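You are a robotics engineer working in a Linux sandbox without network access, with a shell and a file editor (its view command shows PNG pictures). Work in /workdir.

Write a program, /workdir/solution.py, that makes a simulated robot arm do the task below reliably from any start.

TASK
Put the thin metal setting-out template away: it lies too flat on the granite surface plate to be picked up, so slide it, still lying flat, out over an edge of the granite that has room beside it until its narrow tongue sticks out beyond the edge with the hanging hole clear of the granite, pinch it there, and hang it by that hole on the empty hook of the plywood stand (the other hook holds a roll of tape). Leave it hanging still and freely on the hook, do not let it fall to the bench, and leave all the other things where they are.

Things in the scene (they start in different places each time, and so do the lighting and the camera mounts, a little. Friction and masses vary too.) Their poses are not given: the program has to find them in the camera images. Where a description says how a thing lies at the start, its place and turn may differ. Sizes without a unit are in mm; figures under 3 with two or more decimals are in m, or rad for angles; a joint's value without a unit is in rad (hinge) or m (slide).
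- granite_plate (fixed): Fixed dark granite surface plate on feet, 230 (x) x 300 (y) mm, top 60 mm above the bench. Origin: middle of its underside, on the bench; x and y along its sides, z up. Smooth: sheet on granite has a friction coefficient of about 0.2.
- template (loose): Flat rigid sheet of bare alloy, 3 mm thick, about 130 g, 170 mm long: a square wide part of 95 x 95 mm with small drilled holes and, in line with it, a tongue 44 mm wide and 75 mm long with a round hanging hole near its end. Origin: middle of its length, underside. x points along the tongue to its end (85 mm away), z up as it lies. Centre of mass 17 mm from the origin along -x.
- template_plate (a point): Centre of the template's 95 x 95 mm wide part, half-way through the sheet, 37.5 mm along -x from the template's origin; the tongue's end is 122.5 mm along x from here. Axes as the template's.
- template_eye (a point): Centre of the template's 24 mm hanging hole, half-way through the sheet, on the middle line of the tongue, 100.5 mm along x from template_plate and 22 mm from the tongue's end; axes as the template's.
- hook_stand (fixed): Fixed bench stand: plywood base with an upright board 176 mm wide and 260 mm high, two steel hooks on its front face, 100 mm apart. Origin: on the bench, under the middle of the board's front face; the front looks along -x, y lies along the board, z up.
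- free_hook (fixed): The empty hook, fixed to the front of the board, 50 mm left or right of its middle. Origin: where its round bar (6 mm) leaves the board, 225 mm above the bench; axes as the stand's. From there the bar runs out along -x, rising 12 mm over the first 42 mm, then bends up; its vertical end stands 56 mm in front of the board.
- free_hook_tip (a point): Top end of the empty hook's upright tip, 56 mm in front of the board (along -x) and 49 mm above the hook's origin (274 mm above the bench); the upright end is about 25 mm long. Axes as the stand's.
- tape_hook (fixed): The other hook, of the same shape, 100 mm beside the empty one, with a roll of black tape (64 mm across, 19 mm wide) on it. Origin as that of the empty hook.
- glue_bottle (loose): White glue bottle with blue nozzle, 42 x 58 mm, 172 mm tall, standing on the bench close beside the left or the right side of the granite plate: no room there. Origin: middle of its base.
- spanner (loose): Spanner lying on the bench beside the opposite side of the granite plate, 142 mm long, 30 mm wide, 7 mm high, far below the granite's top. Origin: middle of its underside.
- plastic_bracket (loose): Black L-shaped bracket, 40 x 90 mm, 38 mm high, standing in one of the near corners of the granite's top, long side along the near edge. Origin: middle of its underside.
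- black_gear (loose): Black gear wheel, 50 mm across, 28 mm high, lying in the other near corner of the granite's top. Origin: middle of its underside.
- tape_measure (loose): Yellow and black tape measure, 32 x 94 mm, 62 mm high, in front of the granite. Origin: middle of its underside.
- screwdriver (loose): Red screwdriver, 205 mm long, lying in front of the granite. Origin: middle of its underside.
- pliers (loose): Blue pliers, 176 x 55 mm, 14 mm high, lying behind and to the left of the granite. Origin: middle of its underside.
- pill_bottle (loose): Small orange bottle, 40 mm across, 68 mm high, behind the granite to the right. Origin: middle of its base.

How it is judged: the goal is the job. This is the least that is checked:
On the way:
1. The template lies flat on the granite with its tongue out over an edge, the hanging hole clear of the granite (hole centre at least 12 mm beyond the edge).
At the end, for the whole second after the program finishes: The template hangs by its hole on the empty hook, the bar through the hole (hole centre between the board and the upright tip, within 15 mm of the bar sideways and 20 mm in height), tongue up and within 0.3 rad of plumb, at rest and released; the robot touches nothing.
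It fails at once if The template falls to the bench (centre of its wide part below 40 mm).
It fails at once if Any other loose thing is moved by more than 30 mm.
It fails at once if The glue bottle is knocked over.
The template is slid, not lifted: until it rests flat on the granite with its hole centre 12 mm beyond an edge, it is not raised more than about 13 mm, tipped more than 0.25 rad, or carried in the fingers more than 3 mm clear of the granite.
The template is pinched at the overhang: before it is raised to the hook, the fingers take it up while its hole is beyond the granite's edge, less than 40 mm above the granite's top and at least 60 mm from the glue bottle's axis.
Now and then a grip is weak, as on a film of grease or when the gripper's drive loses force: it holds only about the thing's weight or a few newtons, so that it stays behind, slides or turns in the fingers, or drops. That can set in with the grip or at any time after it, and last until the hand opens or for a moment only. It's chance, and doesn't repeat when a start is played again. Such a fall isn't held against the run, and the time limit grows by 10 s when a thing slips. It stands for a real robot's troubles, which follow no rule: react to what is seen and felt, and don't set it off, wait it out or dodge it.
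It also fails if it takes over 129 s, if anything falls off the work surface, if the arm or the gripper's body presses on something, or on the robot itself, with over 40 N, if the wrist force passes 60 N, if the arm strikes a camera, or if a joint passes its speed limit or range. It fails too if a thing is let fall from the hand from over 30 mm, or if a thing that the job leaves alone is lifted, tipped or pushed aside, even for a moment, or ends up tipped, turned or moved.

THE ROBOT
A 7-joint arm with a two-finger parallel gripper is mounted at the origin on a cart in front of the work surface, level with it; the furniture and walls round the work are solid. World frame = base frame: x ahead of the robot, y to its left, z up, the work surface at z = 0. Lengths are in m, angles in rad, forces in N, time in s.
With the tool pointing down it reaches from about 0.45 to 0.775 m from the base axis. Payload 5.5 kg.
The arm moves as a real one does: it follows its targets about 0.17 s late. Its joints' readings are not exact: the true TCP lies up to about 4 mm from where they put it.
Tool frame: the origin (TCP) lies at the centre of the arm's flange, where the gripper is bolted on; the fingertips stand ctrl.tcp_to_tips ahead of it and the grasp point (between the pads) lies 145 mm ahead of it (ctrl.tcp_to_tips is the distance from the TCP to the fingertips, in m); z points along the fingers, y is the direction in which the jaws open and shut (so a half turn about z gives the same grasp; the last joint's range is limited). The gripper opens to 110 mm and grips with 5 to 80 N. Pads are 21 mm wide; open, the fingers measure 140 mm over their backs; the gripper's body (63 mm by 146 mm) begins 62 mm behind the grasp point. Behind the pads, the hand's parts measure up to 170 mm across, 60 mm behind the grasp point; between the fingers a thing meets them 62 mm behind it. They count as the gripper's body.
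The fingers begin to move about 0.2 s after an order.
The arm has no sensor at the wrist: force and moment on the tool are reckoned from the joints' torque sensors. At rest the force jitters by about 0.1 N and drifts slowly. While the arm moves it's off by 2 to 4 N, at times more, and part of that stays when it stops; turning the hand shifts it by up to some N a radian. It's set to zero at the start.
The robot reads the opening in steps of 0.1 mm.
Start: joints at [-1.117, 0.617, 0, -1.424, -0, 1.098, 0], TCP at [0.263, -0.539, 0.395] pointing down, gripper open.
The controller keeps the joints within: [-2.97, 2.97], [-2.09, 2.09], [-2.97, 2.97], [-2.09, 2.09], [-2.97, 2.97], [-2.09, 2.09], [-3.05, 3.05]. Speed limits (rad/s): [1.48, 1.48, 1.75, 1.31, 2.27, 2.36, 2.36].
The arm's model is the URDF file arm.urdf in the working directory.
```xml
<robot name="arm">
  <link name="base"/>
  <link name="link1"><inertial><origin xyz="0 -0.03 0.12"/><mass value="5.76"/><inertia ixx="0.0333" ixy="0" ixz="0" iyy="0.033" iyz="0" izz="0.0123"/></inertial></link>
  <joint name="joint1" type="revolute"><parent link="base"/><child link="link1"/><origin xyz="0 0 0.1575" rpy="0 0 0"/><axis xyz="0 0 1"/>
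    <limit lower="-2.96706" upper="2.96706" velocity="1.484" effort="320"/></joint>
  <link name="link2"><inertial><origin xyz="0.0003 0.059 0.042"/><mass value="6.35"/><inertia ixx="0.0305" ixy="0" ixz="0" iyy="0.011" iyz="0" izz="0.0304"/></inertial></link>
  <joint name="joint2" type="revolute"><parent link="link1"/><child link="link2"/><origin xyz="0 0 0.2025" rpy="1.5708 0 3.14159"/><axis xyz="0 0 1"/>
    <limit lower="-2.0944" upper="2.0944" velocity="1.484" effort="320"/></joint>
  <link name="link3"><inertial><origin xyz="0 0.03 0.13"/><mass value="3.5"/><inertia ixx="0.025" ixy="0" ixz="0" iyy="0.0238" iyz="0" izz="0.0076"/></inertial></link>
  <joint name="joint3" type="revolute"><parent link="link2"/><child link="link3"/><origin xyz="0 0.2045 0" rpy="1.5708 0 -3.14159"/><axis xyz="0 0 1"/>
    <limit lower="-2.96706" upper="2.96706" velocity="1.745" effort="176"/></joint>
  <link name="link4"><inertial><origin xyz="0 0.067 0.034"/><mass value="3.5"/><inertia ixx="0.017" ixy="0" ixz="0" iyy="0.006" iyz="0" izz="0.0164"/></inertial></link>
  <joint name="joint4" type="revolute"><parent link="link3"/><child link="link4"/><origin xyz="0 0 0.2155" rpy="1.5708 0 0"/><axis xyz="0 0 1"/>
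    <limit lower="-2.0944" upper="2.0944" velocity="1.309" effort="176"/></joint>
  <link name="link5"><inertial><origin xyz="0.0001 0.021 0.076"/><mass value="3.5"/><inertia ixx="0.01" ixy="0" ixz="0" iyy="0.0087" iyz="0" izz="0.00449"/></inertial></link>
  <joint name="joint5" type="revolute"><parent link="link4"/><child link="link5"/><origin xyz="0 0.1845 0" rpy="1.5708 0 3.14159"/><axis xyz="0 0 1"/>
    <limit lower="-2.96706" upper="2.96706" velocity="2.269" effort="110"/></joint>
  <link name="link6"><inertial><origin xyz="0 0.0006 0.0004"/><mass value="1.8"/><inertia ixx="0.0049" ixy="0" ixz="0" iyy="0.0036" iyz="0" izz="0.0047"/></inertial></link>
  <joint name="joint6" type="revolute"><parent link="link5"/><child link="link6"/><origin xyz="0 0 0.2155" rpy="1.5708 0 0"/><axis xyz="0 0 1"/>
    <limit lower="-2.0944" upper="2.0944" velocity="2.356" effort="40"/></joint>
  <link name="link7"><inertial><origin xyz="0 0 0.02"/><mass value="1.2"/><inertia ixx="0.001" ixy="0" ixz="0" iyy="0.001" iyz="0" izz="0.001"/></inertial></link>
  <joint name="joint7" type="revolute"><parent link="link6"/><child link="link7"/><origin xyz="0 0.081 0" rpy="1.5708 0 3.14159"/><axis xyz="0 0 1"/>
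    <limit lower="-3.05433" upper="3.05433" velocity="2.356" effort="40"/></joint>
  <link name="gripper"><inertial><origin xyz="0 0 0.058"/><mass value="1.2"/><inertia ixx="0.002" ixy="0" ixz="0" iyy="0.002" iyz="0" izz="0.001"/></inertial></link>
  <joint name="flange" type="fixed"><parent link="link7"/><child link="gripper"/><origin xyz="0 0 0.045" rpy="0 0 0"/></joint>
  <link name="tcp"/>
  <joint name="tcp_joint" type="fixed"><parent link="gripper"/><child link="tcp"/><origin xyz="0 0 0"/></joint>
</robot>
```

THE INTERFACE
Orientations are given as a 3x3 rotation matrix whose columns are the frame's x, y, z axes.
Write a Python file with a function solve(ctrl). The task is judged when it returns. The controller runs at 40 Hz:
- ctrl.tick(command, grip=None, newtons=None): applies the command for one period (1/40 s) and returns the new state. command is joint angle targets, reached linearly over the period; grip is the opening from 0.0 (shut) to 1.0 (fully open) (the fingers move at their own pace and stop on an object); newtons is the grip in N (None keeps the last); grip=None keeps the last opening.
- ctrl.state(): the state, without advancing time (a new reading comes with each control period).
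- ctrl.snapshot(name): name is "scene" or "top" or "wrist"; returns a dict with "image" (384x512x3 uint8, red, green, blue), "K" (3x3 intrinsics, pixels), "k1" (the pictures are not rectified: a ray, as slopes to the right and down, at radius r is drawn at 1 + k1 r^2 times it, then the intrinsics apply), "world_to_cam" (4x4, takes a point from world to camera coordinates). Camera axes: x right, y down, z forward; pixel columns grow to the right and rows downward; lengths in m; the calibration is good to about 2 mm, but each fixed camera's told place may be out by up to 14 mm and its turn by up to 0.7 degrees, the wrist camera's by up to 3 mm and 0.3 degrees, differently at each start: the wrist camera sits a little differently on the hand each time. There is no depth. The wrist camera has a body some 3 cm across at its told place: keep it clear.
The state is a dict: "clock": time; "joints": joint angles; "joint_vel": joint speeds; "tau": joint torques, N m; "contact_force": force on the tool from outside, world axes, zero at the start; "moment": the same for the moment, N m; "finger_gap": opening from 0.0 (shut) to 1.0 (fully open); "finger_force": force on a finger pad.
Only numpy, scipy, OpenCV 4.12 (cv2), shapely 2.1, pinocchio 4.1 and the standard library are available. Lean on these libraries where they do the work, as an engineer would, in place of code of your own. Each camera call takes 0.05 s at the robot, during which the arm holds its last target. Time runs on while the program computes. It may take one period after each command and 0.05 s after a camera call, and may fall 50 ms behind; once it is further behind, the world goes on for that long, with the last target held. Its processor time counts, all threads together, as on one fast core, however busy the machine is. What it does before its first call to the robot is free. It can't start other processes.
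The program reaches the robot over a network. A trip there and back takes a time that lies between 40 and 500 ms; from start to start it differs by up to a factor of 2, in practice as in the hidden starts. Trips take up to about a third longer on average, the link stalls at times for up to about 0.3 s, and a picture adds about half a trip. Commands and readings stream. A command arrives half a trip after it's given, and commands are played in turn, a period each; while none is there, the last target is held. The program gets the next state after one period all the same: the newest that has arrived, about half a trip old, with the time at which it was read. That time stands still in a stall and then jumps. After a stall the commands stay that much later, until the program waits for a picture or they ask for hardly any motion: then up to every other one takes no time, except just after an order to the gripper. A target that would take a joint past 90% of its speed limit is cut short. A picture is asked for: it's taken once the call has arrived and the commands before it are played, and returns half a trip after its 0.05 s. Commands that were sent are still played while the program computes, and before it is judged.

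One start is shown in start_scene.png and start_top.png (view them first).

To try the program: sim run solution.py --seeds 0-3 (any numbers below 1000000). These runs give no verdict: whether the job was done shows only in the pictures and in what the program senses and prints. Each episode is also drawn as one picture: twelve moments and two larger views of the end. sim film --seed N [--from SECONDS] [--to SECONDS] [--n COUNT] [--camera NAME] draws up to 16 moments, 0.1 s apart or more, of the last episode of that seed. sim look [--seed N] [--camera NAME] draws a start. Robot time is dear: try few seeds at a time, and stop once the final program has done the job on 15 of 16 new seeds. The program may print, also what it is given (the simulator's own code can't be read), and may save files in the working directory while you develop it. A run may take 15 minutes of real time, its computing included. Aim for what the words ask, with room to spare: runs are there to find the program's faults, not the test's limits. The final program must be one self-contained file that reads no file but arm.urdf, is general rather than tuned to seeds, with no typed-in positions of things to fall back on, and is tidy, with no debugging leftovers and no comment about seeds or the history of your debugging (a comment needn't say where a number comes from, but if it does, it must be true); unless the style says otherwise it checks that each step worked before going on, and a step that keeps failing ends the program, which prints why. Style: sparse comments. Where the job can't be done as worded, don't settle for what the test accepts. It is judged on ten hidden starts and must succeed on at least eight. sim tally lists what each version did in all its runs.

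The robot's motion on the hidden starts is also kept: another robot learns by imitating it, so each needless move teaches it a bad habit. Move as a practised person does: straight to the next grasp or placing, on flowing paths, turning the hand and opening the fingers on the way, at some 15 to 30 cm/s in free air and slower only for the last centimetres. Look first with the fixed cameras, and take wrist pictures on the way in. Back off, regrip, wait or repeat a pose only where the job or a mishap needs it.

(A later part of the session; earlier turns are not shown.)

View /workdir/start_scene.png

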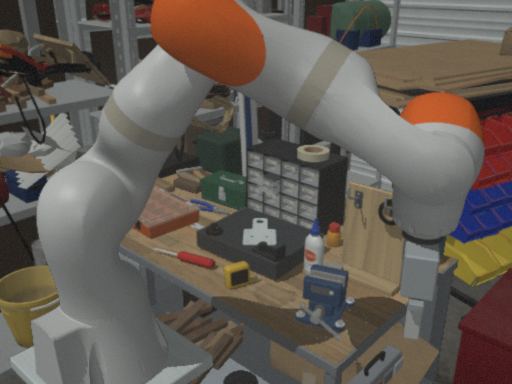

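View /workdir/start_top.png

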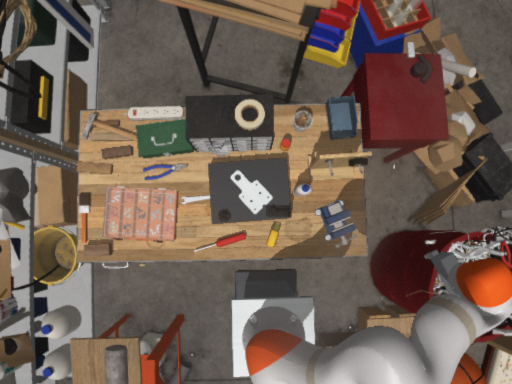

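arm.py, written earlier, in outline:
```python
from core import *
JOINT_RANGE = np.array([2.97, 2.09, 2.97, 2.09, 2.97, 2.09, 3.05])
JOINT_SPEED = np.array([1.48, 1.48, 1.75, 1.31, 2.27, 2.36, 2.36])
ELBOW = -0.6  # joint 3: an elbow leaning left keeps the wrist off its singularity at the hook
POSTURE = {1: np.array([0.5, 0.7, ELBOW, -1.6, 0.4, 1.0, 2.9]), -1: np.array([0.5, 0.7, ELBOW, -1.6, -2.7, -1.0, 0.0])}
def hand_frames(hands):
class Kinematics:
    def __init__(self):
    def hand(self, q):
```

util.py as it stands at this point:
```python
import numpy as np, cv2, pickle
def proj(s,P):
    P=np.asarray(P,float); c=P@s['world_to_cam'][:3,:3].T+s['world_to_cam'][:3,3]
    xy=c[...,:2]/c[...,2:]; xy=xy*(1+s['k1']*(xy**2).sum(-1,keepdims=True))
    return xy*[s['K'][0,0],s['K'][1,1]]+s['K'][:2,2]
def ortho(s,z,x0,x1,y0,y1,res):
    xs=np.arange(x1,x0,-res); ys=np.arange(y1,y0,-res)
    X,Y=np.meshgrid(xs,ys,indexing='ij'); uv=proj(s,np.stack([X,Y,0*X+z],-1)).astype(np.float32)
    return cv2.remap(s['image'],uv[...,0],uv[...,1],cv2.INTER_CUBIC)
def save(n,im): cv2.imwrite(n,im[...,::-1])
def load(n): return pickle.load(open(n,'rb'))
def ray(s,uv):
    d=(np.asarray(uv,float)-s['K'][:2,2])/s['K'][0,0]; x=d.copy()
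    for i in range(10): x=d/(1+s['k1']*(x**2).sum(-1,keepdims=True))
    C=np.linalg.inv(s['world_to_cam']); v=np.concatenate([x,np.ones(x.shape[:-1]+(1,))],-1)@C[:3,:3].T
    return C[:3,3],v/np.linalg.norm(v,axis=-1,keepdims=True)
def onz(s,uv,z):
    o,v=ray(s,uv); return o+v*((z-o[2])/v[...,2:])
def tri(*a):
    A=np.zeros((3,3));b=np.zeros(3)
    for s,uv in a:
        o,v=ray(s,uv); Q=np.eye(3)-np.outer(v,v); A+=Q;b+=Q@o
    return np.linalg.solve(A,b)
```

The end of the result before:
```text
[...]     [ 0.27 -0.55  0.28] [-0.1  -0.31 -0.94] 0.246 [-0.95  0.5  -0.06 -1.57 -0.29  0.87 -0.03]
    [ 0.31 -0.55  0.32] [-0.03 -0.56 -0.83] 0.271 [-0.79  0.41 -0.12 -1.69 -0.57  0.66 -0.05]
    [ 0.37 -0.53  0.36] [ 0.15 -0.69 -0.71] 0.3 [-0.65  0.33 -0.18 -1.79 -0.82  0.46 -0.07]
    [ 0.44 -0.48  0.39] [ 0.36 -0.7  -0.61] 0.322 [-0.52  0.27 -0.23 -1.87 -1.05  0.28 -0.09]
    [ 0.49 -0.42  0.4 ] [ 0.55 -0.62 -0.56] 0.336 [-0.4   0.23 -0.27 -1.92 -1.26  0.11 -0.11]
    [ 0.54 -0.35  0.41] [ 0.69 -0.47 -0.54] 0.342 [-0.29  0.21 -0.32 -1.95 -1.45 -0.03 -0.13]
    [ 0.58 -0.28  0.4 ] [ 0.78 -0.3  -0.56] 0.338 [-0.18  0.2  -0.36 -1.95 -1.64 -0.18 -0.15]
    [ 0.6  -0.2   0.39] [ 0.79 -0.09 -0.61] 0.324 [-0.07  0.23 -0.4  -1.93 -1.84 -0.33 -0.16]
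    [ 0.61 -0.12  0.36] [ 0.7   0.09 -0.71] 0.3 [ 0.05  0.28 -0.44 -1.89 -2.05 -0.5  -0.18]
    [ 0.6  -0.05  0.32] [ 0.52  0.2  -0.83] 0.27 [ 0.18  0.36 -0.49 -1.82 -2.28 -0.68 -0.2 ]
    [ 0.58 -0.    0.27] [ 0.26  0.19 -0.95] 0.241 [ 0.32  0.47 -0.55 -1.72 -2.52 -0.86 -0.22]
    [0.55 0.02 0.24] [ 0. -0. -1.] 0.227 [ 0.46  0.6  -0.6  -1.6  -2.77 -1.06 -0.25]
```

```bash
cd /workdir; cat >> arm.py <<'E'


def timed(path, seconds, blend):
    """Commands along a joint path whose steps take at least the given times, with all corners eased."""
    seconds = np.maximum(seconds, (np.abs(np.diff(path, axis=0)) / (0.7 * JOINT_SPEED)).max(1))
    clock = np.r_[0, np.cumsum(seconds + 1e-9)]
    window = np.hanning(int(blend / PERIOD) + 2)[1:-1]
    ticks = np.r_[np.zeros(len(window) - 2), np.linspace(0, clock[-1], int(clock[-1] / PERIOD) + 2), np.full(len(window) - 1, clock[-1])]
    return np.column_stack([np.convolve(np.interp(ticks, clock, joint), window / window.sum(), "valid") for joint in path.T])
E
cat > ex2_main.py <<'E'
import pickle,os
def solve(ctrl):
    np.set_printoptions(precision=4,suppress=True,linewidth=150)
    k=Kinematics(); q=ctrl.state()['joints'].copy(); log=[]; out={}
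    shot=ctrl.snapshot('top'); top=View(shot); G=find_granite(top); T=find_template(top,G[:2,3]-0.09,G[:2,3]+0.09)
    def play(Q,**kw):
        nonlocal q
        for q in Q:
            s=ctrl.tick(q,**kw); log.append((q,s))
        return s
    def move(H,v,blend=0.4,**kw):
        Q=k.joints(H,q); return play(timed(Q,np.linalg.norm(np.diff(H[:,:3],axis=0),axis=1)/v,blend),**kw)
    def look(name):
        play([q]*8); s=ctrl.snapshot('wrist'); s['state']=ctrl.state(); s['qc']=q; out[name]=s; return View(s)
    c=apply(T,[PLATE_X,0,0]); h=np.array([c[0],c[1],0.22,-np.pi,0,0])
    q1=k.joints(h,POSTURE[-1])[0]; a=q+(q1-q)*0.33; b=q+(q1-q)*0.72
    a[[1,3]]=0.25,-1.9; b[[1,3]]=0.16,-2.0
    play(timed(curve(q,a,b,q1),np.full(39,0.06),0.6),grip=0.05/0.11)
    v=look('B'); H=k.hand(q); gap=ctrl.state()['finger_gap']*0.11
    st=best_start(v,-v.grey,lambda e:pad_edges(gap),H,grid(np.arange(-4,4.1,.5)*MM,np.arange(-4,4.1,.5)*MM,[0],[0],[0],[0]))
    P,sh=fit([(v,-v.grey)],lambda e:pad_edges(gap),H,(.003,.003,.003,0,0,0),st,reach=(4,2))
    mount=np.linalg.inv(np.linalg.inv(H)@P); print('mount',mount[:3,3],sh)
    v.pose=H@mount@np.linalg.inv(H)@v.pose
    T0=find_template(v,c[:2]-0.05,c[:2]+0.07)
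    T,sh=fit([(v,v.metal)],template_edges,T0,(.01,.01,.005,.05,0,0),reach=(4,2)); print('T',T[:3,3],heading(T),sh)
    c=apply(T,[PLATE_X,0,SHEET/2]); h1=np.array([c[0],c[1],c[2]+TIP+0.05,-np.pi,0,0])
    move(curve(h,h1),0.2); v=look('C'); H=k.hand(q); v.pose=H@mount@np.linalg.inv(H)@v.pose
    T2,sh=fit([(v,v.metal)],template_edges,T,(.01,.01,.005,.05,0,0)); print('T2',T2[:3,3],heading(T2),sh)
    h=h1.copy(); h[2]=T2[2,3]+SHEET/2+TIP+0.003
    move(curve(h1,h),0.06); f0=play([q]*20)['contact_force']; print('f0',f0)
    out['i0']=len(log)
    for i in range(16):
        h1=h.copy(); h[2]-=0.0005; move(curve(h1,h,samples=2),0.01,0.1); s=play([q]*24)
        print(round((h[2]-TIP-T2[2,3]-SHEET/2)*1e3,2),round((k.hand(s['joints'])[2,3]-h[2])*1e3,2),(s['contact_force']-f0).round(2),s['moment'].round(2))
        if s['contact_force'][2]-f0[2]>8: break
    s=play([q]*40); print((s['contact_force']-f0).round(2))
    out['i1']=len(log)
    h1=h+[0.02,0,0,0,0,0]; h2=h+[0.055,-0.01,0,-0.3,0,0]; h3=h+[0.06,-0.07,0,-1.5,0,0]
    move(curve(h,h1,h2,h3),0.05); play([q]*20); out['i2']=len(log)
    h4=h3+[0,0,0.1,0,0,0]; move(curve(h3,h4),0.15); v=look('D'); H=k.hand(q); v.pose=H@mount@np.linalg.inv(H)@v.pose
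    E=hand_frames(h3)[0]@np.linalg.inv(hand_frames(h)[0])@T2
    T3,sh=fit([(v,v.metal)],template_edges,E,(.01,.01,.005,.05,0,0),reach=(16,8,4,2)); print('T3',T3[:3,3],heading(T3),sh,'exp',E[:3,3],heading(E))
    for qq,s in log[out['i1']:out['i2']+20:4]: print(round(s['clock'],2),(s['contact_force']-f0).round(1),round((k.hand(s['joints'])[2,3]-h[2])*1e3,2), round(s['finger_gap']*110,1))
    out['log']=log; pickle.dump(out,open('data/press.pkl','wb'))
E
(cat core.py; sed 1d arm.py; cat ex2_main.py) > ex2.py; sim run ex2.py --seeds 1
```

```text
seed 1: ran (17.09 s, 0.21 s of it while the program computed)
  peaks (forces smoothed over 0.04 s; joint_speed as a share of its limit): {'wrist_N': 10.65, 'joint_speed': 0.59}
  printed:
    mount [-0.0003 -0.0025  0.0011] 0.9772727272727273
    T [0.5827 0.0968 0.0629] -0.03257691212052821 1.0
    T2 [0.5832 0.0964 0.0607] -0.03344936740493383 0.5
    f0 [-7.0655  4.4333  1.6641]
    2.5 0.01 [-0.08 -0.27  0.08] [0.07 0.04 0.18]
    2.0 0.01 [-0.11 -0.11  0.25] [0.07 0.03 0.17]
    1.5 0.01 [-0.29 -0.18  0.39] [0.06 0.02 0.17]
    1.0 0.17 [-2.35 -0.57 10.14] [0.29 0.37 0.22]
    [-2.34 -0.57 10.44]
    T3 [ 0.5576 -0.0729  0.0597] -1.3847295888283109 0.19827586206896552 exp [ 0.5457 -0.0709  0.0607] -1.5334493674049339
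    10.98 [-2.3 -0.6 10.4] 0.17 50.0
    11.07 [-2.3 -0.6 10.4] 0.17 50.0
    11.18 [-2.3 -0.6 10.4] 0.17 50.0
    11.28 [-2.3 -0.5 10.3] 0.17 50.0
    11.37 [-2.3 -0.2 10.3] 0.17 50.0
    11.47 [-2.9 -0.4  9.6] 0.17 50.0
    11.58 [-2.9 -0.   8.8] 0.18 50.0
    11.68 [-3.3 -0.6  8.1] 0.18 50.0
    11.78 [-3.6 -0.4  7.6] 0.19 50.0
    11.88 [-3.5 -0.7  8. ] 0.2 50.0
    11.98 [-3.4 -0.6  8.5] 0.21 50.0
    12.07 [-3.  -0.5  8.8] 0.21 50.0
    12.18 [-3.2  0.2  8.5] 0.22 50.0
    12.28 [-3.4  1.5  9.3] 0.23 50.0
    12.38 [-2.7  1.9  8.6] 0.24 50.0
    12.48 [-2.6  3.2  9.6] 0.25 50.0
    12.57 [-2.4  4.4  9.6] 0.25 50.0
    12.68 [-1.8  5.5  9.7] 0.26 50.0
    12.78 [-2.2  5.3  8.6] 0.26 50.0
    12.88 [-0.7  5.7  7.9] 0.26 50.0
    12.97 [0.2 5.7 7.9] 0.26 50.0
    13.08 [0.4 6.3 7.8] 0.26 50.0
    13.18 [0.  6.  7.6] 0.26 50.0
    13.28 [1.6 7.6 7.8] 0.26 50.0
    13.38 [2.2 7.  7.6] 0.26 50.0
    13.47 [2.7 8.  7.7] 0.25 50.0
    13.57 [2.8 7.2 6.6] 0.25 50.0
    13.68 [3.4 7.5 6.3] 0.25 50.0
    13.78 [3.6 7.9 5.3] 0.25 50.0
    13.88 [3.7 8.3 5.3] 0.24 50.0
    13.98 [3.6 8.5 5.4] 0.24 50.0
    14.07 [3.6 8.6 5.5] 0.25 50.0
    14.18 [3.7 8.5 5.4] 0.24 50.0
    14.26 [3.7 8.5 5.4] 0.24 50.0
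    14.38 [ 4.1  7.3 -1.3] 0.32 50.0
    14.48 [ 3.2  6.4 -4.5] 1.81 50.0
seed 1 drawn, picture: /workdir/pics/film_14_1.png
1 run
```

```bash
cd /workdir; cat > t3.py <<'E'
from arm import *
import util
np.set_printoptions(precision=2,suppress=True,linewidth=150)
o=util.load('data/press.pkl'); k=Kinematics()
util.save('m.png',np.hstack([o[n]['image'] for n in 'BCD']))
L=o['log']
z0=k.hand(L[o['i1']-1][0])[2,3]
for q,s in L[o['i1']-75:o['i1']-45]: print(round(s['clock'],3),round((k.hand(q)[2,3]-z0)*1e3,2),round((k.hand(s['joints'])[2,3]-z0)*1e3,2),s['contact_force'])
for q,s in L[o['i0']-70:o['i0']:3]: print(round(s['clock'],3),round((k.hand(q)[2,3]-z0)*1e3,2),round((k.hand(s['joints'])[2,3]-z0)*1e3,2),s['contact_force'])
E
python t3.py
```

View /workdir/m.png

```text
9.1 0.5 0.53 [-7.4   4.29  2.05]
9.133 0.5 0.52 [-7.36  4.24  1.99]
9.15 0.5 0.52 [-7.25  4.26  2.06]
9.175 0.5 0.51 [-7.27  4.18  2.06]
9.2 0.5 0.51 [-7.36  4.25  2.05]
9.233 0.48 0.51 [-7.34  4.29  2.11]
9.258 0.39 0.51 [-7.35  4.27  2.13]
9.275 0.25 0.5 [-7.36  4.27  2.06]
9.292 0.11 0.5 [-7.44  4.4   2.1 ]
9.333 0.02 0.5 [-7.3   4.27  2.07]
9.358 0.0 0.5 [-7.36  4.22  2.06]
9.375 0.0 0.5 [-7.37  4.07  2.13]
9.408 0.0 0.5 [-7.32  4.29  2.24]
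9.433 0.0 0.5 [-7.27  4.28  2.08]
9.458 0.0 0.5 [-7.28  4.2   1.93]
9.483 0.0 0.5 [-7.33  4.3   2.2 ]
9.492 0.0 0.49 [-7.34  4.3   2.13]
9.517 0.0 0.48 [-7.32  4.28  2.19]
9.55 0.0 0.43 [-7.27  4.35  2.19]
9.575 0.0 0.37 [-7.29  4.31  2.21]
9.608 0.0 0.29 [-7.35  4.35  2.25]
9.625 0.0 0.25 [-7.35  4.26  2.97]
9.65 0.0 0.22 [-8.31  3.92  6.89]
9.667 0.0 0.21 [-8.43  4.02  7.95]
9.683 0.0 0.2 [-8.59  4.02  8.51]
9.708 0.0 0.2 [-8.7   4.03  9.32]
9.733 0.0 0.19 [-8.84  4.    9.98]
9.775 0.0 0.18 [-9.08  4.   10.77]
9.8 0.0 0.18 [-9.18  3.93 11.08]
9.825 0.0 0.18 [-9.2   3.91 11.18]
4.8 51.19 62.48 [-6.94  4.4   0.28]
5.3 51.15 51.24 [-7.19  3.83  2.41]
5.383 50.65 51.21 [-7.25  3.91  2.64]
5.45 48.92 51.2 [-7.29  3.79  2.42]
5.525 45.7 51.19 [-7.18  3.81  2.46]
5.6 41.49 51.12 [-7.43  3.91  2.64]
5.683 37.03 50.62 [-7.4   3.84  2.73]
5.758 32.55 49.4 [-7.34  3.57  3.22]
5.817 28.08 47.72 [-7.33  3.29  2.86]
5.9 23.61 44.22 [-7.74  3.64  2.63]
5.983 19.14 39.91 [-8.63  3.51  2.36]
6.058 14.67 35.72 [-7.61  3.56  2.1 ]
6.133 10.23 31.55 [-7.86  3.84  1.79]
6.192 6.26 28.24 [-8.29  3.69  1.53]
6.283 3.52 22.9 [-8.89  4.09  1.31]
6.358 2.27 18.47 [-8.84  4.05  1.34]
6.433 2.01 14.07 [-8.63  4.36  1.31]
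6.492 2.0 10.82 [-7.74  3.68  0.96]
6.575 2.0 6.93 [-7.35  4.33  0.81]
6.642 2.0 4.74 [-7.05  4.23  1.1 ]
6.733 2.0 3.09 [-7.35  4.18  1.35]
6.808 2.0 2.49 [-7.04  4.31  1.5 ]
6.875 2.0 2.24 [-7.18  4.41  1.61]
6.958 2.0 2.1 [-7.07  4.43  1.66]
```

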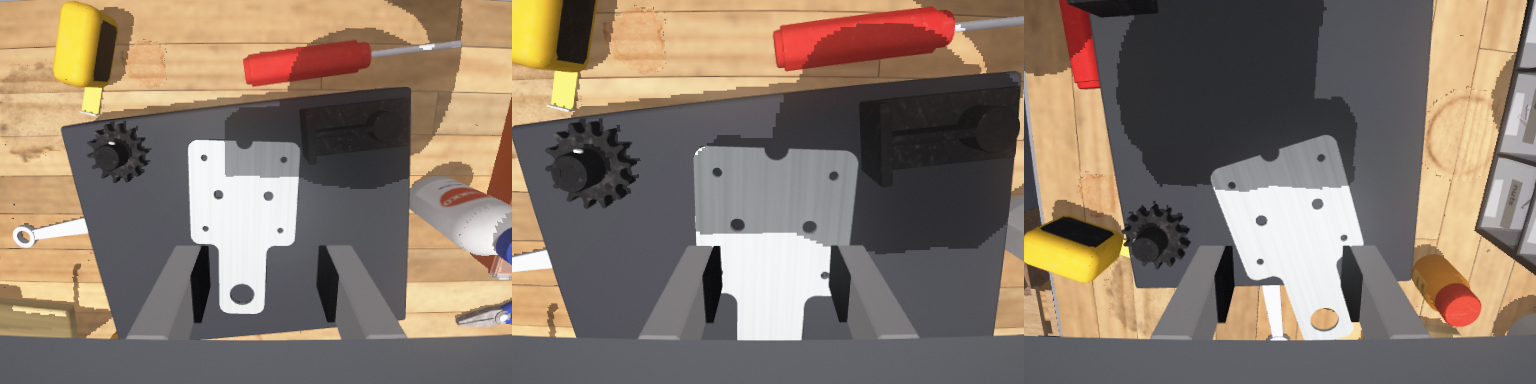

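```bash
cd /workdir; cat > t3.py <<'E'
from arm import *
import util
np.set_printoptions(precision=3,suppress=True,linewidth=150)
o=util.load('data/press.pkl'); k=Kinematics()
L=o['log']
s0=L[o['i0']-1][1]; s1=L[o['i2']+25][1]
H0=k.hand(s0['joints'])
for q,s in L[o['i1']-2:o['i2']+30:5]:
    H=k.hand(s['joints']); print(round(s['clock'],2), round(heading(H),2), H[:3,:3].T@s['contact_force'], H[:3,:3].T@s['moment'], s['tau'][4:])
print(H0[:3,:3].T@s0['contact_force'],H0[:3,:3].T@s0['moment'])
E
python t3.py
```

```text
10.93 -0.0 [ -9.414  -3.786 -12.086] [ 0.29  -0.383 -0.21 ] [0.46  1.66  0.218]
11.04 -0.0 [ -9.428  -3.764 -12.015] [ 0.281 -0.392 -0.222] [0.457 1.658 0.225]
11.18 -0.0 [ -9.363  -3.821 -12.089] [ 0.286 -0.386 -0.23 ] [0.46  1.658 0.222]
11.3 -0.0 [ -9.374  -3.988 -11.856] [ 0.329 -0.381 -0.207] [0.404 1.644 0.214]
11.43 -0.0 [-10.02   -4.256 -11.512] [ 0.404 -0.431 -0.189] [0.232 1.708 0.271]
11.55 -0.0 [-10.124  -4.339 -10.863] [ 0.432 -0.481 -0.192] [0.281 1.809 0.32 ]
11.68 -0.01 [-10.423  -3.774  -9.781] [ 0.457 -0.574 -0.127] [0.334 1.968 0.291]
11.81 -0.03 [-11.049  -3.624  -9.436] [ 0.477 -0.627 -0.099] [0.34  2.105 0.268]
11.93 -0.05 [-10.649  -3.207  -9.969] [ 0.492 -0.609 -0.061] [0.317 2.038 0.252]
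12.05 -0.08 [-10.706  -2.924 -10.476] [ 0.487 -0.586 -0.053] [0.283 1.999 0.247]
12.18 -0.12 [-10.719  -3.411 -10.138] [ 0.544 -0.613 -0.076] [0.188 2.05  0.468]
12.31 -0.18 [-11.013  -4.137 -11.157] [ 0.573 -0.493 -0.102] [0.073 1.984 0.621]
12.41 -0.24 [-11.044  -3.99  -10.675] [ 0.597 -0.476 -0.081] [-0.031  1.924  0.506]
12.55 -0.36 [-11.272  -4.285 -11.218] [ 0.609 -0.436 -0.085] [-0.204  1.807  0.278]
12.68 -0.47 [-12.427  -4.801 -11.395] [ 0.597 -0.433 -0.092] [-0.387  1.809  0.167]
12.79 -0.58 [-13.01   -2.947  -9.932] [ 0.564 -0.561  0.059] [-0.483  1.888 -0.054]
12.93 -0.72 [-12.362  -3.11   -9.364] [ 0.559 -0.573  0.019] [-0.612  1.637 -0.042]
13.06 -0.84 [-12.257  -1.802  -9.553] [ 0.504 -0.555  0.106] [-0.658  1.501 -0.138]
13.18 -0.96 [-12.547  -0.192  -9.251] [ 0.435 -0.575  0.24 ] [-0.721  1.529 -0.284]
13.3 -1.08 [-13.262  -0.473  -9.387] [ 0.406 -0.581  0.229] [-0.881  1.404 -0.268]
13.43 -1.22 [-12.827   0.285  -9.516] [ 0.354 -0.541  0.274] [-0.896  1.23  -0.328]
13.55 -1.33 [-13.033   0.577  -8.567] [ 0.334 -0.589  0.301] [-1.028  1.136 -0.821]
13.68 -1.43 [-12.287   2.03   -8.004] [ 0.266 -0.569  0.407] [-1.018  1.127 -1.56 ]
13.81 -1.48 [-12.604   1.952  -7.188] [ 0.282 -0.653  0.397] [-1.134  1.071 -1.077]
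13.93 -1.49 [-13.123   2.466  -6.802] [ 0.277 -0.706  0.438] [-1.211  1.156 -0.655]
14.05 -1.5 [-13.176   2.4    -7.084] [ 0.276 -0.69   0.429] [-1.201  1.148 -0.498]
14.18 -1.5 [-13.192   2.471  -7.094] [ 0.289 -0.69   0.433] [-1.203  1.147 -0.454]
14.28 -1.5 [-13.245   2.43   -7.07 ] [ 0.277 -0.692  0.429] [-1.232  1.148 -0.441]
14.43 -1.5 [-11.576   2.707   2.057] [-0.046 -0.395  0.48 ] [-1.628  1.136 -0.341]
14.56 -1.5 [-10.871   2.79    3.366] [-0.023 -0.452  0.476] [-2.256  0.943 -0.201]
14.68 -1.5 [-10.474   2.708   2.685] [-0.019 -0.417  0.46 ] [-1.5    0.966 -0.327]
[-7.066 -4.433 -1.664] [ 0.076 -0.046 -0.185]
```

```bash
cd /workdir; cat > plan.py <<'E'
from arm import *

def disc(radius, z, count=8):
    angle = np.arange(count) * 2 * np.pi / count
    return np.c_[radius * np.cos(angle), radius * np.sin(angle), np.full(count, z)]


def balls(pose, points, radius=0.0):
    points = apply(pose, points)
    return np.c_[points, np.full(len(points), radius)]


def find_glue(top, granite):
    """The glue bottle's pose and its side of the granite (+1 for left)."""
    nozzle = np.clip((top.blue - top.green - 30) / 50, 0, 1)
    parts = [(nozzle, disc(0.007, 0.145), 1), (nozzle, disc(0.024, 0.145), -1), (1 - top.wood, disc(0.016, 0.06), 0.5)]
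    found = []
    for side in (-1, 1):
        middle = apply(granite, [0, side * (GRANITE_HALF[1] + 0.05), 0])[:2]
        found.append((*search(top, parts, middle - [0.12, 0.05], middle + [0.12, 0.05], [0], 2 * MM), side))
    pose, score, side = max(found, key=lambda f: f[1])
    print('glue',[round(float(f[1]),2) for f in found],end=' ')
    if score < 0.8:
        raise Failure("the glue bottle is not to be seen from above")
    return pose, side


def find_corner_things(top, granite):
    """Outlines of the bracket and the gear, as obstacle balls."""
    stone = np.median(sample(top.grey, top.project(apply(granite, rim(SLAB.buffer(-0.015), 0.01, GRANITE_TOP)))))
    dark = np.clip(2 * (0.85 - top.grey / stone), 0, 1)
    shapes = shapely.box(-0.02, -0.045, 0.02, 0.045), shapely.Point(0, 0).buffer(0.025)
    choices = []
    for sides in (-1, 1), (1, -1):
        found = []
        for shape, side, yaws, z in zip(shapes, sides, (np.arange(-0.2, 0.21, 0.05), [0]), (0.072, 0.066)):
            middle = apply(granite, [-0.08, side * 0.105, 0])[:2]
            parts = [(dark, rim(shape.buffer(-0.004), 0.008, z), 1), (dark, rim(shape.buffer(0.004), 0.008, z), -1)]
            found.append(search(top, parts, middle - 0.035, middle + 0.035, heading(granite) + np.array(yaws), 1.5 * MM))
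        choices.append(found)
    found = max(choices, key=lambda c: c[0][1] + c[1][1])
    print('corner',[[round(float(f[1]),2) for f in c] for c in choices],end=' ')
    if min(score for _, score in found) < 0.2:
        raise Failure("the bracket and the gear are not to be seen from above")
    return np.vstack([balls(pose, rim(shape, 0.01, LYING_Z)) for (pose, _), shape in zip(found, shapes)])


def find_pill_bottle(top, granite):
    cap = np.clip((top.red - 2 * top.green) / 40, 0, 1)
    middle = apply(granite, [GRANITE_HALF[0] + 0.07, -GRANITE_HALF[1], 0])[:2]
    pose, score = search(top, [(cap, disc(0.012, 0.068), 1), (cap, disc(0.028, 0.068), -1)], middle - 0.1, middle + 0.1, [0])
    print('pill',round(float(score),2),end=' ')
    return balls(pose, [[0, 0, 0.055]], 0.022) if score > 0.4 else np.empty((0, 4))


def find_vice(top):
    """The top of any bulky blue thing on the bench, taken to be as high as a bench vice."""
    blue = (top.cool > 0.18 * (top.red + top.blue + 20)).astype(np.uint8)
    blue = cv2.morphologyEx(blue, cv2.MORPH_CLOSE, cv2.getStructuringElement(cv2.MORPH_ELLIPSE, (13, 13)))
    blue = cv2.morphologyEx(blue, cv2.MORPH_OPEN, cv2.getStructuringElement(cv2.MORPH_ELLIPSE, (15, 15))).astype(np.float32)
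    points = grid(*(np.arange(a, b, 0.012) for a, b in WINDOW.T), [VICE_HEIGHT])
    solid = sample(blue, top.project([points, points * [1, 1, 0.2]])).min(0) > 0.5
    return balls(np.eye(4), points[solid] - [0, 0, 0.006], 0.006)

VICE_HEIGHT = 0.11
SLAB = shapely.box(*-GRANITE_HALF, *GRANITE_HALF)

def hook_balls(hook):
    line = shapely.LineString(HOOK_LINE[:, ::2])
    xz = shapely.get_coordinates(shapely.line_interpolate_point(line, np.linspace(0, 1, 9), normalized=True))
    return balls(hook, np.insert(xz, 1, 0, axis=1), BAR_RADIUS)


def stand_balls(hook, side):
    """The board, the tape and its hook, from the empty hook's pose."""
    other = hook @ frame(y=-side * 0.1)
    board = grid([0], -side * 0.05 + np.linspace(-0.088, 0.088, 12), np.arange(0.035, -0.17, -0.018))
    tape = disc(0.023, 0, 12)[:, ::-1] + [-0.018, 0, -0.015]
    return np.vstack([balls(hook, board), hook_balls(other), balls(other, tape, 0.012)])


def glue_balls(glue):
    return np.vstack([balls(glue, grid([0], [-0.008, 0.008], np.arange(0.05, 0.111, 0.02)), 0.022),
                      balls(glue, [[0, 0, 0.135]], 0.015), balls(glue, [[0, 0, 0.153], [0, 0, 0.165]], 0.008)])


# Solids are rounded boxes: rows of (centre, half size, rounding).
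TEMPLATE_SOLIDS = np.array([[-100.5, 0, 0, 47.5, 47.5, 1.5, 0], [-15.5, 0, 0, 37.5, 22, 1.5, 0]]) * MM


def hand_solids(gap):
    y = gap / MM / 2
    return np.array([[0, y + 7.5, -25, 11, 7.5, 37.5, 0], [0, -y - 7.5, -25, 11, 7.5, 37.5, 0],
                     [0, 0, -103.5, 31.5, max(73, y + 30), 41.5, 0], [-76, 4, -125, 10, 10, 10, 8],
                     [0, 0, -175, 0, 0, 0, 58], [0, 0, -271, 0, 0, 0, 85]]) * MM


def clearance(poses, solids, obstacles):
    """For each pose (4x4) of the solids, their least distance from the obstacle balls."""
    local = ((obstacles[:, :3] - poses[:, None, :3, 3]) @ poses[:, :3, :3]).astype(np.float32).transpose(2, 0, 1)
    least = np.full(local.shape[1:], np.inf, np.float32)
    for solid in solids.astype(np.float32):
        x, y, z = (np.abs(local[i] - solid[i]) - solid[3 + i] for i in range(3))
        outside = np.sqrt(np.maximum(x, 0) ** 2 + np.maximum(y, 0) ** 2 + np.maximum(z, 0) ** 2)
        least = np.minimum(least, outside + np.minimum(np.maximum(np.maximum(x, y), z), 0) - solid[6])
    return (least - obstacles[:, 3]).min(1)


class Grip:
    """Where the eye lies in the hand's frame, and the hand's lean from the sheet's normal."""
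    def __init__(self, eye, lean):
        self.eye, self.lean = np.asarray(eye), lean

    def hands(self, sheets):
        hands = np.atleast_2d(sheets).copy()
        hands[:, 5] = -hands[:, 5] - self.lean
        hands[:, :3] -= hand_frames(hands)[:, :3, :3] @ self.eye
        return hands

def grip_at(x, depth, lean):
    return Grip([-x * np.cos(lean), 0, depth - x * np.sin(lean)], lean)

THREAD = np.array([[-56, 62, 40], [-56, 42, 40], [-55.5, 26, 44], [-51.5, 16.5, 56], [-43, 10.5, 73], [-37, 6, 86], [-36, 2, 89]]) * [MM, MM, DEG]
def thread_path(hook, twist, roll):
    sheets = np.zeros((len(THREAD), 6))
    sheets[:, :3] = apply(hook, np.insert(THREAD[:, :2], 1, 0, axis=1))
    sheets[:, 3] = heading(hook) + twist
    sheets[:, 4] = roll * np.array([1, 1, 1, 1, 1, 0.5, 0])
    sheets[:, 5] = -THREAD[:, 2]
    return sheets

def wrist_reach(hands):
    T = hand_frames(hands)
    return np.linalg.norm(T[:, :3, 3] - 0.271 * T[:, :3, 2] - [0, 0, 0.36], axis=1)
E
cat > t4.py <<'E'
from plan import *
import util,time
np.set_printoptions(precision=1,suppress=True,linewidth=170)
ims=[];lay=[]
for i in range(12):
    d=util.load(f'data/cap{i}.pkl')
    top=View(d['top']); G=find_granite(top); T=find_template(top,G[:2,3]-0.09,G[:2,3]+0.09)
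    S,side=find_stand(top,*WINDOW); t=time.process_time()
    glue,gs=find_glue(top,G); C=find_corner_things(top,G); Pl=find_pill_bottle(top,G); V=find_vice(top); hook=S@frame(0,side*.05,HOOK_Z)
    print(round(time.process_time()-t,3), apply(np.linalg.inv(G),glue[:3,3])*1e3)
    lay.append((G,T,hook,side,glue,gs,C,Pl,V))
    im=cv2.resize(d['top']['image'],None,fx=4,fy=4,interpolation=cv2.INTER_CUBIC)
    P=np.vstack([C,Pl,V,glue_balls(glue),stand_balls(hook,side)[-21:]])[:,:3]
    for u in (top.project(P)+.5)*4-.5: cv2.circle(im,tuple(u.round().astype(int)),1,(255,0,255),-1)
    ims.append(im[520:970,760:1480])
util.save('m.png',np.vstack([np.hstack(ims[i:i+3]) for i in range(0,12,3)]))
import pickle; pickle.dump(lay,open('data/lay.pkl','wb'))
E
python t4.py
```

View /workdir/m.png

```text
[1.64, 2.87] glue [0.41, 1.22] corner [[0.19, 0.36], [0.61, 0.33]] pill 0.94 0.063 [  3.3 193.6   0. ]
[1.69, 2.88] glue [1.32, 0.38] corner [[0.68, 0.41], [0.24, 0.39]] pill 0.93 0.056 [ -10.7 -195.3    0. ]
[2.88, 2.11] glue [0.58, 1.01] corner [[0.24, 0.29], [0.47, 0.45]] pill 0.99 0.065 [ 16.3 202.5   0. ]
[2.94, 2.0] glue [0.38, 1.24] corner [[0.84, 0.43], [0.26, 0.46]] pill 0.99 0.052 [ 16.1 199.2   0. ]
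[1.76, 2.74] glue [0.4, 1.32] corner [[0.22, 0.4], [0.74, 0.32]] pill 0.99 0.049 [ 23.  192.5   0. ]
[1.74, 2.98] glue [0.43, 1.25] corner [[0.81, 0.43], [0.26, 0.43]] pill 0.94 0.048 [ -0.1 196.    0. ]
[2.29, 1.72] glue [0.95, 0.36] corner [[0.2, 0.34], [0.6, 0.33]] pill 0.84 0.048 [  -6. -196.    0.]
[1.85, 3.0] glue [1.08, 0.36] corner [[0.26, 0.43], [0.79, 0.4]] pill 0.97 0.049 [ -10.2 -196.6    0. ]
[3.06, 2.15] glue [0.37, 1.2] corner [[0.79, 0.42], [0.27, 0.4]] pill 0.98 0.048 [ 24.  200.7   0. ]
[1.85, 3.0] glue [0.39, 1.17] corner [[0.79, 0.51], [0.27, 0.46]] pill 0.97 0.044 [ 15.8 197.    0. ]
[1.99, 3.02] glue [1.16, 0.33] corner [[0.14, 0.27], [0.49, 0.2]] 
Traceback (most recent call last):
  File "/workdir/t4.py", line 9, in <module>
    glue,gs=find_glue(top,G); C=find_corner_things(top,G); Pl=find_pill_bottle(top,G); V=find_vice(top); hook=S@frame(0,side*.05,HOOK_Z)
                                ~~~~~~~~~~~~~~~~~~^^^^^^^
  File "/workdir/plan.py", line 44, in find_corner_things
    raise Failure("the bracket and the gear are not to be seen from above")
core.Failure: the bracket and the gear are not to be seen from above
```

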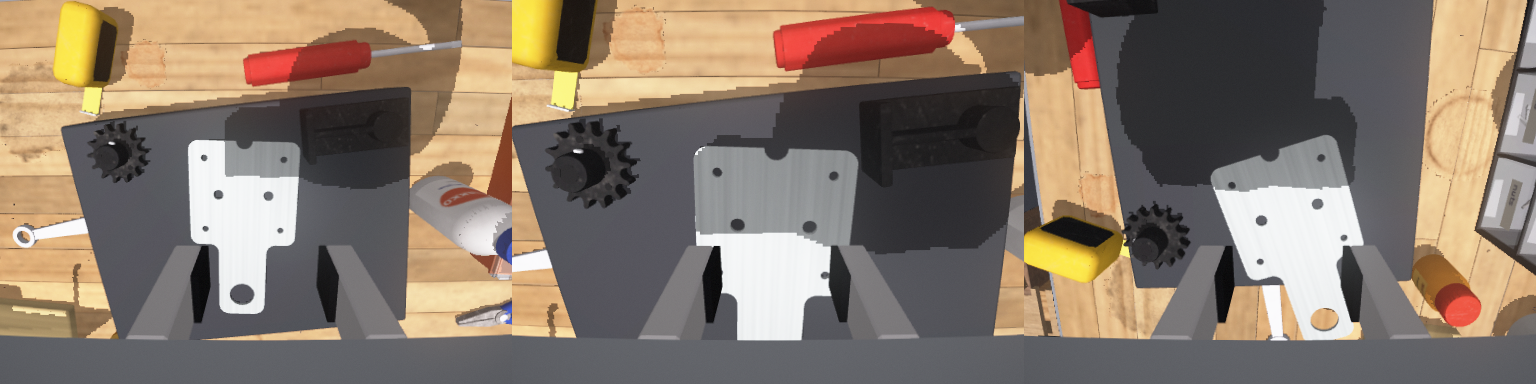

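```bash
cd /workdir; python - <<'E'
s=open('plan.py').read()
s=s.replace("nozzle = np.clip((top.blue - top.green - 30) / 50, 0, 1)","nozzle = np.clip(((top.blue - top.green) / (top.blue + top.green + 20) - 0.12) / 0.15, 0, 1)")
s=s.replace("for shape, side, yaws, z in zip(shapes, sides, (np.arange(-0.2, 0.21, 0.05), [0]), (0.072, 0.066)):","for shape, side, yaws, inset in zip(shapes, sides, (np.arange(-0.2, 0.21, 0.05), [0]), (0.004, 0.008)):")
s=s.replace("(dark, rim(shape.buffer(-0.004), 0.008, z), 1), (dark, rim(shape.buffer(0.004), 0.008, z), -1)","(dark, rim(shape.buffer(-inset), 0.008, 0.07), 1), (dark, rim(shape.buffer(0.003), 0.008, 0.07), -1)")
s=s.replace("dark = np.clip(2 * (0.85 - top.grey / stone), 0, 1)","dark = np.clip(2.5 * (0.9 - top.grey / stone), 0, 1)")
open('plan.py','w').write(s)
E
python t4.py
```

View /workdir/m.png

```text
[1.64, 2.87] glue [0.41, 1.49] corner [[0.28, 0.65], [0.82, 0.81]] pill 0.94 0.054 [  1.3 193.8   0. ]
[1.69, 2.88] glue [1.5, 0.38] corner [[0.8, 0.88], [0.33, 0.68]] pill 0.93 0.048 [  -8.7 -195.1    0. ]
[2.88, 2.11] glue [0.7, 1.5] corner [[0.3, 0.57], [0.66, 0.86]] pill 0.99 0.047 [ 15.9 198.5   0. ]
[2.94, 2.0] glue [0.38, 1.5] corner [[0.91, 0.94], [0.33, 0.72]] pill 0.99 0.047 [ 18.1 199.3   0. ]
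[1.76, 2.74] glue [0.4, 1.5] corner [[0.29, 0.74], [0.9, 0.88]] pill 0.99 0.047 [ 23.  192.5   0. ]
[1.74, 2.98] glue [0.67, 1.49] corner [[0.89, 0.96], [0.33, 0.73]] pill 0.94 0.048 [  1.9 197.9   0. ]
[2.29, 1.72] glue [1.46, 0.36] corner [[0.26, 0.66], [0.8, 0.81]] pill 0.84 0.048 [  -8.  -196.1    0. ]
[1.85, 3.0] glue [1.48, 0.36] corner [[0.31, 0.7], [0.92, 0.95]] pill 0.97 0.047 [  -8.2 -196.5    0. ]
[3.06, 2.15] glue [0.37, 1.49] corner [[0.88, 0.96], [0.34, 0.74]] pill 0.98 0.048 [ 24.  200.7   0. ]
[1.85, 3.0] glue [0.39, 1.5] corner [[0.82, 0.89], [0.31, 0.7]] pill 0.97 0.036 [ 13.9 197.2   0. ]
[1.99, 3.02] glue [1.46, 0.33] corner [[0.21, 0.57], [0.69, 0.6]] pill 0.93 0.03 [  17.9 -198.4    0. ]
[1.82, 3.17] glue [0.38, 1.49] corner [[0.27, 0.53], [0.58, 0.75]] pill 0.95 0.043 [ -0.1 198.    0. ]
```

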